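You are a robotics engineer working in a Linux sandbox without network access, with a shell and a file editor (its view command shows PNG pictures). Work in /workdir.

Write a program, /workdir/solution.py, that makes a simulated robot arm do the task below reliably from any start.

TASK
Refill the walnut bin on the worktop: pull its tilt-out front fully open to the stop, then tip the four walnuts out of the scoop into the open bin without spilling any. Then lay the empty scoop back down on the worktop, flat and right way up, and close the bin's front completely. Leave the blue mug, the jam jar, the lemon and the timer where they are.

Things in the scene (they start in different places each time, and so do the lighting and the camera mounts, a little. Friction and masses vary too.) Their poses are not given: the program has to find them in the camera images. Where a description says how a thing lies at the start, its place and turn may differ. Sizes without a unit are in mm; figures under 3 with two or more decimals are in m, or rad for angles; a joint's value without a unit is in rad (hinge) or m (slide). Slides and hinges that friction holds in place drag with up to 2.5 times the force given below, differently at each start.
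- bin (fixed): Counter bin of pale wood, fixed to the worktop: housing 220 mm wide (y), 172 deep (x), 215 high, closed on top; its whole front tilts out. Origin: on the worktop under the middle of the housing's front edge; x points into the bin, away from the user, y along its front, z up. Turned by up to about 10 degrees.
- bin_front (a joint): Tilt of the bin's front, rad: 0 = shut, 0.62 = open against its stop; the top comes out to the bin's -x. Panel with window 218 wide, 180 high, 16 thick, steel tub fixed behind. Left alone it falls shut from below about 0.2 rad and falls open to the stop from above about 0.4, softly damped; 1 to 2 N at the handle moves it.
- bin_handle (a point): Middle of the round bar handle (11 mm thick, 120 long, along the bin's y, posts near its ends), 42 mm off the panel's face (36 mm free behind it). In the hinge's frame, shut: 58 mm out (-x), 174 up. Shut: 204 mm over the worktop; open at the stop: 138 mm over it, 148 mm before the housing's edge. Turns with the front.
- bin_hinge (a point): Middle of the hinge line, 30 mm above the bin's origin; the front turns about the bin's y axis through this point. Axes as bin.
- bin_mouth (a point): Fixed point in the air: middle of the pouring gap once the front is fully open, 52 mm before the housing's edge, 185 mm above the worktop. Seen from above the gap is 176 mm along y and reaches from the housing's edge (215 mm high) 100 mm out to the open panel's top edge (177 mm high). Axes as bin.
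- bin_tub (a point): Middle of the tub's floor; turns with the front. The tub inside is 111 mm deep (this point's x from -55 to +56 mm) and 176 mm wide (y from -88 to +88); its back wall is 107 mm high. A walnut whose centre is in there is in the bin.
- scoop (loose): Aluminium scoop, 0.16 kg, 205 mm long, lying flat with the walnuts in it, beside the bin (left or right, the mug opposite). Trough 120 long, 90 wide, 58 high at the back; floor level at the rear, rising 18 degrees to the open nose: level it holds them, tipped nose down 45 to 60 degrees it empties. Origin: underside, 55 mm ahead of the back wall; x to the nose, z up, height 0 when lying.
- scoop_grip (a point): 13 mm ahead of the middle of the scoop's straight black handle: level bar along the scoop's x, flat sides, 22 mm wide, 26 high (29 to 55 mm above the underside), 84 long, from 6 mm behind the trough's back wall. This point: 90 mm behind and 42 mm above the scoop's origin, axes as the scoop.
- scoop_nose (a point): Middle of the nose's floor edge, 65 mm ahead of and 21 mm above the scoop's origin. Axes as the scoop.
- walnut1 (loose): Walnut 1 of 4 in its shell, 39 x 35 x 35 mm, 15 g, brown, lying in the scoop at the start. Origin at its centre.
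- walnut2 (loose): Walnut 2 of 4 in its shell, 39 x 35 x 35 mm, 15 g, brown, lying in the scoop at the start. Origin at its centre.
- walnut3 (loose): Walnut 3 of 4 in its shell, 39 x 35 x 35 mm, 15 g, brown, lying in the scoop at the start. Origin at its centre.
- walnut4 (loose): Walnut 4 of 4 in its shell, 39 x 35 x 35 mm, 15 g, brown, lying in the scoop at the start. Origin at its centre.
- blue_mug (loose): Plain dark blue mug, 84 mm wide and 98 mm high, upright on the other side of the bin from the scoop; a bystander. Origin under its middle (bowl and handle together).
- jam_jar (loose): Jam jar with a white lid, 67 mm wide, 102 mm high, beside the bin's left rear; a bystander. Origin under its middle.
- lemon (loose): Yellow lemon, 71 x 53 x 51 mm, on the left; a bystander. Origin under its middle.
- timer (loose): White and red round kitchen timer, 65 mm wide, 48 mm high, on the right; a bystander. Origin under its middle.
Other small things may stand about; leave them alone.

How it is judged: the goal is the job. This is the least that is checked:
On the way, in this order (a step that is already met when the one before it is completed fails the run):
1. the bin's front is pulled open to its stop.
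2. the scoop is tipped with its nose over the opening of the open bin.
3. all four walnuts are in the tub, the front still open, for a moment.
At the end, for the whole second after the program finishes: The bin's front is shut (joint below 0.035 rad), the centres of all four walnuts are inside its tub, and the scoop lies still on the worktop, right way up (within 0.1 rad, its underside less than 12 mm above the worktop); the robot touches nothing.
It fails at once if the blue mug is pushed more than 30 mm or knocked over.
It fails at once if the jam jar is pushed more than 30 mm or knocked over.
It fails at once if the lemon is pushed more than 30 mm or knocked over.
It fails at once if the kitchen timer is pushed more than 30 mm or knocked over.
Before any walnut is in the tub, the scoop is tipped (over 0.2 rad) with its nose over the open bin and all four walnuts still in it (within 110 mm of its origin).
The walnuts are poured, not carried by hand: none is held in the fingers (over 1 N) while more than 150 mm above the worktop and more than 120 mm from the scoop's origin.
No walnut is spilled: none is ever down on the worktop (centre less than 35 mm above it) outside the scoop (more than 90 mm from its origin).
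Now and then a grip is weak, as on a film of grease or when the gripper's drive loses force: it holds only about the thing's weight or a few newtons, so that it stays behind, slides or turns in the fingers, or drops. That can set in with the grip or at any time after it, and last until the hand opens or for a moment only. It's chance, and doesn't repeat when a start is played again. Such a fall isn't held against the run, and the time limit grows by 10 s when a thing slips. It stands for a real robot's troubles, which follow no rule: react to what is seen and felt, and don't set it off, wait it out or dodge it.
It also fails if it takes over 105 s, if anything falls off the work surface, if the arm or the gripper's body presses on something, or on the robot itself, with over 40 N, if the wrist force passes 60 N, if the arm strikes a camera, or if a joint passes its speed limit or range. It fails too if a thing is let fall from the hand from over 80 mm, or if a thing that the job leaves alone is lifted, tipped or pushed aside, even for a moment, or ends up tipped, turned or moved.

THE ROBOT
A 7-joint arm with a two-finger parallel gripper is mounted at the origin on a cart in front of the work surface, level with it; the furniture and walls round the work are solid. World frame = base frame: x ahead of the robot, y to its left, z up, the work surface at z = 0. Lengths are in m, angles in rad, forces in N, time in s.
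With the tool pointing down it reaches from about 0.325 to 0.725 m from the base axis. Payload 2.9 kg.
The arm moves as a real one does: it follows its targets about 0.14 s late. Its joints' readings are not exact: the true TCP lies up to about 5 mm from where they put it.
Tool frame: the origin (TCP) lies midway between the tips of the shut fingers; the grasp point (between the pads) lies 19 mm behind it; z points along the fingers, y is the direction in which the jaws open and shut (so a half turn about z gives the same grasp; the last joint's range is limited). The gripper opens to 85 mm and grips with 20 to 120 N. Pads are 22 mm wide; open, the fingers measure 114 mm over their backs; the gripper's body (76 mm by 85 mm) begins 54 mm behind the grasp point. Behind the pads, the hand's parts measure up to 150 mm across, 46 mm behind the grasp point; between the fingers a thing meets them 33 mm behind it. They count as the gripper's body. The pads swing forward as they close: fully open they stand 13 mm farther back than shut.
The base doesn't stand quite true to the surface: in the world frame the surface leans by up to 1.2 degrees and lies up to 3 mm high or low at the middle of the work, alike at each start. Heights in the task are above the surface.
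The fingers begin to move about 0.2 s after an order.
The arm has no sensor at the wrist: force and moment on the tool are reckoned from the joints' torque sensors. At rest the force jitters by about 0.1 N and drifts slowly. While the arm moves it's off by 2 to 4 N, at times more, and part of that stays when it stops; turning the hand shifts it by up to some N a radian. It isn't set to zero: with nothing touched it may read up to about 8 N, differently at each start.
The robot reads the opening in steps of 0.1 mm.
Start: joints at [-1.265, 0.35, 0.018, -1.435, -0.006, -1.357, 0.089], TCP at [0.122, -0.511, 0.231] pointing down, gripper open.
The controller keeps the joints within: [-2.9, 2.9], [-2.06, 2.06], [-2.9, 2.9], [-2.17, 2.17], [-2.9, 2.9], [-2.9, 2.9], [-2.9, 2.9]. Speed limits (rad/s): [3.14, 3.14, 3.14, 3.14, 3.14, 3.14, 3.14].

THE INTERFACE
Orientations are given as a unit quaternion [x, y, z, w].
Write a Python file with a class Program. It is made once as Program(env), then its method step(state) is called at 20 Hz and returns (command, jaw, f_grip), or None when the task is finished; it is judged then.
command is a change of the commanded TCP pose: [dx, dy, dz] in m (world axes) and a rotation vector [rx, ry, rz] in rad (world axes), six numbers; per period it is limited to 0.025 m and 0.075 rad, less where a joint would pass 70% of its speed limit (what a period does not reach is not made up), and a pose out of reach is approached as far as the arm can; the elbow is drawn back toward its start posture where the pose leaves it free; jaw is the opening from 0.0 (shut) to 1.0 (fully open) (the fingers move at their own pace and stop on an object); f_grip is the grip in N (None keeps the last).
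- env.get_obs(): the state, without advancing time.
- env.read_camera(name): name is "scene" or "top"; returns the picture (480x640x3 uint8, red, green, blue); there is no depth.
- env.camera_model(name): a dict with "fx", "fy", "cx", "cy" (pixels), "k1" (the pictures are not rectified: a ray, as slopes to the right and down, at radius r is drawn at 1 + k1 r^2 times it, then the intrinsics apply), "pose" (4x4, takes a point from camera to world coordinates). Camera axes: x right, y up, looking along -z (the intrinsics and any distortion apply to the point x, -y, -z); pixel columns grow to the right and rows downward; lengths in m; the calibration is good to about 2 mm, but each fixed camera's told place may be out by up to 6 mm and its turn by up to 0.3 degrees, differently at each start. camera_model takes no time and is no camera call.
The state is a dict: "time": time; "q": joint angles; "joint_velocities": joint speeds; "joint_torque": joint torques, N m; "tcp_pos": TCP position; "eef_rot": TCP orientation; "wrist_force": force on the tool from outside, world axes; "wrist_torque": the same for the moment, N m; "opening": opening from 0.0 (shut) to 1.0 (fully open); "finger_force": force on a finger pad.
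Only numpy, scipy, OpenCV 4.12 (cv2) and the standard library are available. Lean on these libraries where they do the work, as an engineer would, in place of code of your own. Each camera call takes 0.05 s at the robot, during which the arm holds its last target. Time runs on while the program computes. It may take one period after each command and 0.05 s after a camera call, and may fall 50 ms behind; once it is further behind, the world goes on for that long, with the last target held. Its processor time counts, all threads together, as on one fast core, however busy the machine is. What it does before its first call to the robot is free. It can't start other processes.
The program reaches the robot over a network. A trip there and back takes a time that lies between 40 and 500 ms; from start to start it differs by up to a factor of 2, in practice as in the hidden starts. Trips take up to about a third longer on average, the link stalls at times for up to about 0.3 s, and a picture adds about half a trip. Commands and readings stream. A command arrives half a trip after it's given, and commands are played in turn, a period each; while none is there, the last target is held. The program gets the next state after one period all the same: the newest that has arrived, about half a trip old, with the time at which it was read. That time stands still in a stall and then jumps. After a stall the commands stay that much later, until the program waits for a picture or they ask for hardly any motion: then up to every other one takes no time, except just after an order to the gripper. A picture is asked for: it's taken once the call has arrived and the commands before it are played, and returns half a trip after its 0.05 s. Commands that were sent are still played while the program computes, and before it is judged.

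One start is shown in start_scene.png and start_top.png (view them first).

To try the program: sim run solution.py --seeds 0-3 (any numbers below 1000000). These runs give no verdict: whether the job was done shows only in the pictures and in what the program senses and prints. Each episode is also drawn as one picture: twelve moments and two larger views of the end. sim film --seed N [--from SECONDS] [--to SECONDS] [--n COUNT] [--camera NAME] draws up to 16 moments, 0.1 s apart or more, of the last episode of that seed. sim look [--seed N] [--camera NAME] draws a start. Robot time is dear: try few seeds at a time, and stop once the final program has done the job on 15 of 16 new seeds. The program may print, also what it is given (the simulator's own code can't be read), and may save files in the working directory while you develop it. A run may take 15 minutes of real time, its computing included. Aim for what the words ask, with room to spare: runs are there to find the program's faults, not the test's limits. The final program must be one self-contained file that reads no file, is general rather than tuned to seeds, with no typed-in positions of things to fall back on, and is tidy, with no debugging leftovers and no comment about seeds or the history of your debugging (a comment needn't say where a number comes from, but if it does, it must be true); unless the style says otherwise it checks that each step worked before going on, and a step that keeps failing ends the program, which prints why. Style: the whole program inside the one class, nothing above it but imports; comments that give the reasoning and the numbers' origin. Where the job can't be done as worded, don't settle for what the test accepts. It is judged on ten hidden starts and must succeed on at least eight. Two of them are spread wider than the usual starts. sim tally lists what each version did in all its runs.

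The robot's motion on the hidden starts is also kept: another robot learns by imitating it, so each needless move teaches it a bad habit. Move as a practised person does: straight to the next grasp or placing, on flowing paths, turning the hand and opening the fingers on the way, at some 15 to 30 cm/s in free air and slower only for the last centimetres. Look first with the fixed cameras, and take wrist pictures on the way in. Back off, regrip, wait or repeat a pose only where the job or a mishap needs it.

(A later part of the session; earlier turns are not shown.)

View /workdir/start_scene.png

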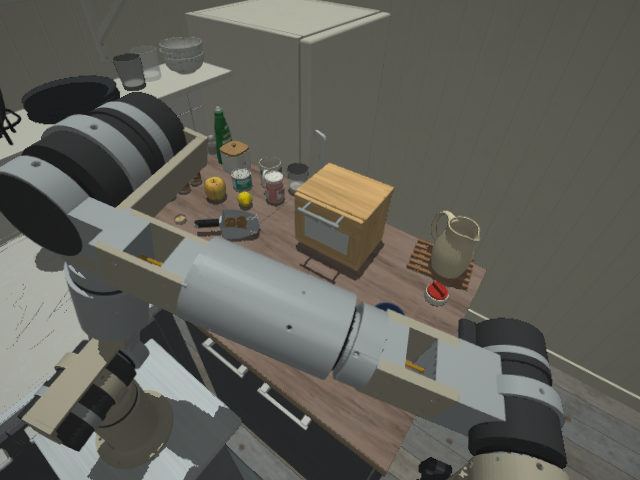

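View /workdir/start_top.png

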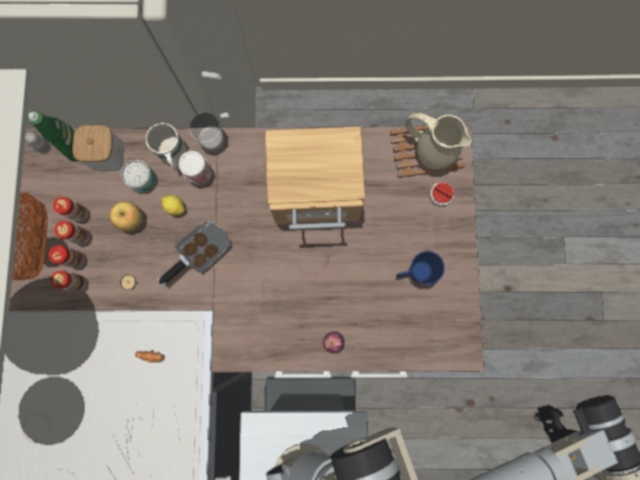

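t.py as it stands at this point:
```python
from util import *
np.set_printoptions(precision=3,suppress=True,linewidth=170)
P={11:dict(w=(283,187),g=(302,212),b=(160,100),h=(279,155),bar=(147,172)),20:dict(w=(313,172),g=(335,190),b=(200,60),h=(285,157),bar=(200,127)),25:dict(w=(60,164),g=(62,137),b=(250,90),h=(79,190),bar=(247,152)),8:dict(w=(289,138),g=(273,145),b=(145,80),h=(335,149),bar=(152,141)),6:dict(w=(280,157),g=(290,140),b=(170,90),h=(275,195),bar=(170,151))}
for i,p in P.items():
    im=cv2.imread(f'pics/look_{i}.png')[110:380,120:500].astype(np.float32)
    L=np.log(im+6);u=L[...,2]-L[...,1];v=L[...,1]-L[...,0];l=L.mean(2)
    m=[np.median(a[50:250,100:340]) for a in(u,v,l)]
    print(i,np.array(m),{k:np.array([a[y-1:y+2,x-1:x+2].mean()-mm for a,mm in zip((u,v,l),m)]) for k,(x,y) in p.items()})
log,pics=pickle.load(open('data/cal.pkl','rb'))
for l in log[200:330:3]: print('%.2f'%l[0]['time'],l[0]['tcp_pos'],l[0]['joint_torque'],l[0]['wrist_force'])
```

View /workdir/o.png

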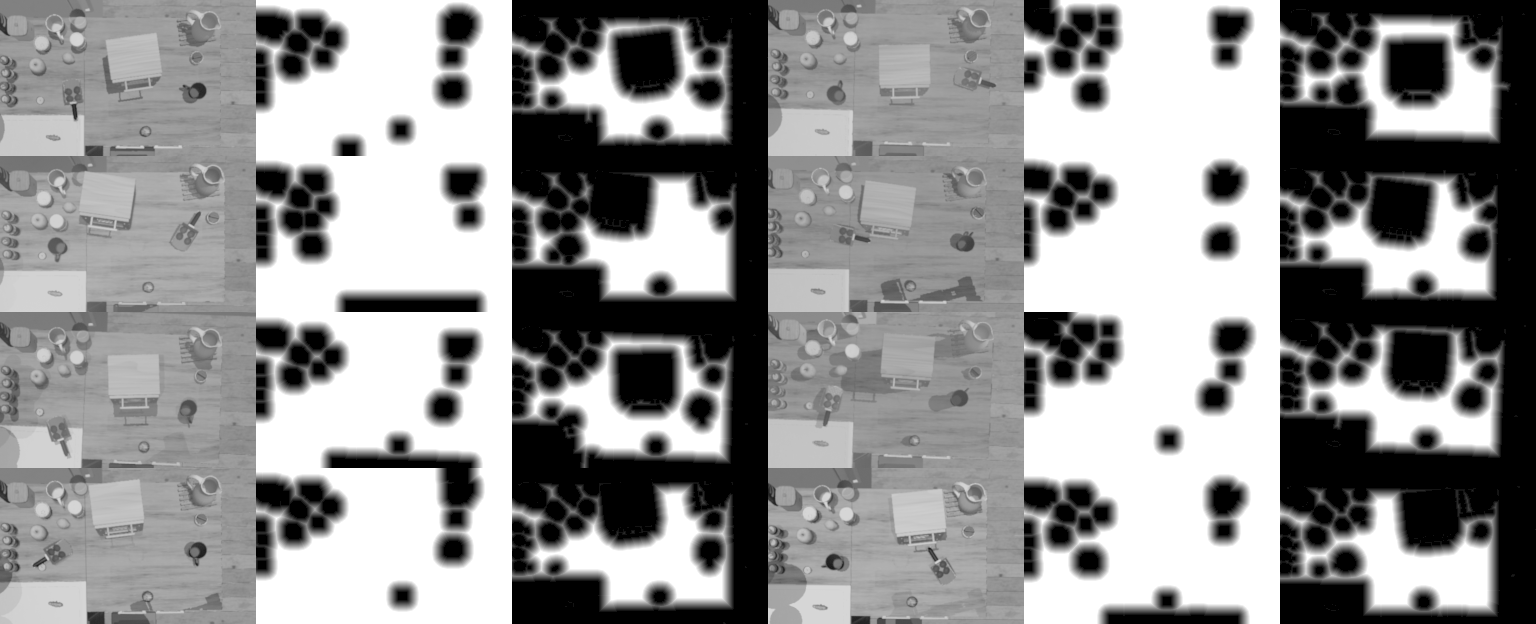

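```bash
cd /workdir; cat > t.py <<'E'
exec(open('tsee.py').read().split('tiles=[]')[0])
for k in (0,1,5,13,45,59,60,82):
  d=D[k]
  p=Program();p.env=Env(d);p.worktop_colour=None;p.camera_error=dict(top=np.zeros(3),scene=np.zeros(3))
  top=p.look('top');sc=p.look('scene') if 'scene' in d else top
  b=p.find_bin(top,sc);print(k,b[[0,1,3]],p.camera_error['top'])
  o=np.arange(-.012,.0121,.002)
  for v in ((top,sc) if k<2 else (top,)):
    f=lambda P,m='wood_edge':p.sample(v,m,p.placed(b,P)).mean()
    dp=np.linspace(.01,.16,20);ac=np.linspace(-.09,.09,20)
    print(' L',np.array([f(p.grid(dp,[.11+a],[.215])) for a in o]).round(2))
    print(' R',np.array([f(p.grid(dp,[-.11-a],[.215])) for a in o]).round(2))
    print(' B',np.array([f(p.grid([.172+a],ac,[.215])) for a in o]).round(2))
    print(' F',np.array([f(p.grid([-.016-a],ac,[.21])) for a in o]).round(2))
    print(' H',np.array([f(p.grid([-.058-a],ac/2,[.204]),'light') for a in o]).round(2))
E
python3 t.py
```

```text
0 [ 0.571 -0.028  0.142] [ 0.001 -0.003  0.   ]
 L [1.36 1.37 1.37 1.37 1.37 1.37 1.34 1.22 0.93 0.44 0.09 0.01 0.  ]
 R [1.39 1.39 1.39 1.38 1.36 1.24 0.8  0.28 0.04 0.   0.01 0.01 0.01]
 B [1.45 1.46 1.46 1.44 1.4  1.28 0.85 0.32 0.05 0.   0.   0.   0.  ]
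 F [1.2  1.27 1.34 1.34 1.32 1.23 1.03 0.76 0.51 0.31 0.19 0.14 0.15]
 H [4.32 4.33 4.4  4.62 4.88 5.05 5.12 5.08 4.98 4.88 4.82 4.82 4.83]
 L [1.14 1.14 1.14 1.14 1.14 1.02 0.6  0.15 0.01 0.   0.   0.   0.  ]
 R [1.16 1.16 1.16 1.16 1.16 1.16 1.14 1.05 0.86 0.64 0.55 0.53 0.5 ]
 B [1.22 1.22 1.21 1.18 1.07 0.81 0.46 0.17 0.04 0.   0.   0.   0.  ]
 F [0.97 1.09 1.12 1.11 1.09 1.04 0.93 0.76 0.63 0.58 0.55 0.57 0.57]
 H [4.55 4.65 4.79 4.92 4.98 4.94 4.85 4.71 4.55 4.46 4.48 4.52 4.55]
1 [ 0.628 -0.012 -0.163] [-0.004 -0.002 -0.   ]
 L [1.26 1.26 1.27 1.27 1.28 1.22 1.03 0.65 0.26 0.05 0.01 0.01 0.01]
 R [1.27 1.28 1.28 1.29 1.29 1.26 1.13 0.84 0.43 0.1  0.01 0.   0.  ]
 B [1.34 1.33 1.31 1.3  1.27 1.13 0.82 0.41 0.11 0.02 0.01 0.01 0.01]
 F [1.14 1.22 1.27 1.28 1.25 1.14 0.9  0.64 0.44 0.3  0.2  0.13 0.09]
 H [4.43 4.54 4.72 4.91 5.09 5.22 5.27 5.22 5.1  4.96 4.88 4.86 4.86]
 L [1.12 1.12 1.12 1.12 1.1  0.97 0.65 0.28 0.06 0.01 0.   0.   0.  ]
 R [1.13 1.13 1.13 1.13 1.13 1.13 1.09 1.   0.83 0.64 0.55 0.52 0.5 ]
 B [1.18 1.18 1.17 1.16 1.11 0.92 0.56 0.22 0.06 0.01 0.   0.   0.  ]
 F [1.05 1.12 1.13 1.12 1.07 0.97 0.78 0.58 0.45 0.42 0.42 0.41 0.41]
 H [4.67 4.77 4.95 5.08 5.1  5.04 4.93 4.79 4.65 4.6  4.61 4.62 4.62]
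5 [ 0.605  0.1   -0.14 ] [-0.001 -0.001  0.   ]
 L [1.3  1.3  1.3  1.3  1.29 1.21 0.93 0.47 0.12 0.01 0.   0.   0.  ]
 R [1.31 1.31 1.31 1.31 1.31 1.28 1.19 0.95 0.55 0.17 0.02 0.   0.  ]
 B [1.29 1.29 1.29 1.3  1.28 1.11 0.69 0.24 0.03 0.   0.   0.   0.  ]
 F [1.13 1.2  1.25 1.26 1.22 1.09 0.82 0.55 0.29 0.16 0.11 0.08 0.09]
 H [4.5  4.55 4.66 4.86 5.1  5.25 5.29 5.22 5.06 4.92 4.86 4.87 4.9 ]
13 [ 0.626 -0.077 -0.077] [-0.004  0.001 -0.   ]
 L [1.33 1.33 1.33 1.33 1.33 1.33 1.32 1.28 1.12 0.72 0.27 0.07 0.03]
 R [1.32 1.32 1.32 1.32 1.28 1.11 0.64 0.2  0.05 0.04 0.04 0.04 0.03]
 B [1.37 1.36 1.36 1.36 1.35 1.28 0.94 0.42 0.1  0.02 0.02 0.02 0.03]
 F [1.19 1.25 1.31 1.33 1.33 1.27 1.12 0.88 0.66 0.47 0.33 0.24 0.18]
 H [4.52 4.58 4.69 4.83 5.   5.17 5.25 5.24 5.12 4.93 4.69 4.49 4.38]
45 [ 0.672 -0.031  0.044] [ 0. -0.  0.]
 L [1.43 1.43 1.43 1.41 1.32 1.11 0.68 0.22 0.03 0.   0.01 0.01 0.  ]
 R [1.43 1.43 1.43 1.43 1.43 1.43 1.43 1.42 1.37 1.16 0.65 0.18 0.02]
 B [1.36 1.36 1.37 1.36 1.34 1.24 0.83 0.2  0.01 0.   0.   0.   0.  ]
 F [1.21 1.29 1.36 1.38 1.38 1.32 1.16 0.88 0.62 0.48 0.35 0.26 0.2 ]
 H [4.89 4.72 4.52 4.57 4.83 5.08 5.2  5.2  5.09 4.91 4.73 4.63 4.59]
59 [ 0.611 -0.023  0.136] [ 0. -0. -0.]
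 L [1.34 1.34 1.34 1.33 1.29 1.13 0.69 0.27 0.08 0.05 0.05 0.05 0.05]
 R [1.35 1.35 1.35 1.35 1.35 1.35 1.35 1.34 1.29 1.15 0.78 0.32 0.1 ]
 B [1.36 1.38 1.39 1.39 1.38 1.34 1.13 0.65 0.24 0.06 0.04 0.04 0.04]
 F [1.17 1.2  1.29 1.35 1.37 1.33 1.21 0.99 0.73 0.51 0.34 0.23 0.18]
 H [4.51 4.5  4.5  4.57 4.75 4.96 5.1  5.13 5.07 4.92 4.72 4.55 4.48]
60 [0.559 0.091 0.076] [0. 0. 0.]
 L [1.26 1.26 1.26 1.26 1.22 1.08 0.66 0.2  0.03 0.   0.   0.01 0.01]
 R [1.29 1.29 1.29 1.29 1.29 1.29 1.28 1.24 1.12 0.83 0.35 0.05 0.01]
 B [1.23 1.24 1.24 1.22 1.2  1.15 0.94 0.49 0.13 0.01 0.   0.   0.  ]
 F [1.19 1.24 1.3  1.33 1.32 1.25 1.07 0.77 0.42 0.18 0.12 0.1  0.09]
 H [4.88 4.94 4.96 4.99 5.08 5.22 5.33 5.33 5.22 5.06 4.93 4.87 4.82]
82 [ 0.534 -0.148 -0.074] [0. 0. 0.]
 L [1.32 1.32 1.32 1.32 1.28 1.1  0.68 0.28 0.09 0.05 0.05 0.05 0.05]
 R [1.31 1.31 1.31 1.31 1.31 1.31 1.31 1.3  1.27 1.08 0.64 0.24 0.08]
 B [1.33 1.33 1.33 1.33 1.33 1.32 1.26 1.   0.57 0.22 0.07 0.05 0.04]
 F [1.15 1.21 1.29 1.33 1.34 1.29 1.13 0.8  0.43 0.2  0.14 0.19 0.31]
 H [4.67 4.66 4.66 4.74 4.91 5.11 5.23 5.26 5.18 5.03 4.91 4.88 4.89]
```

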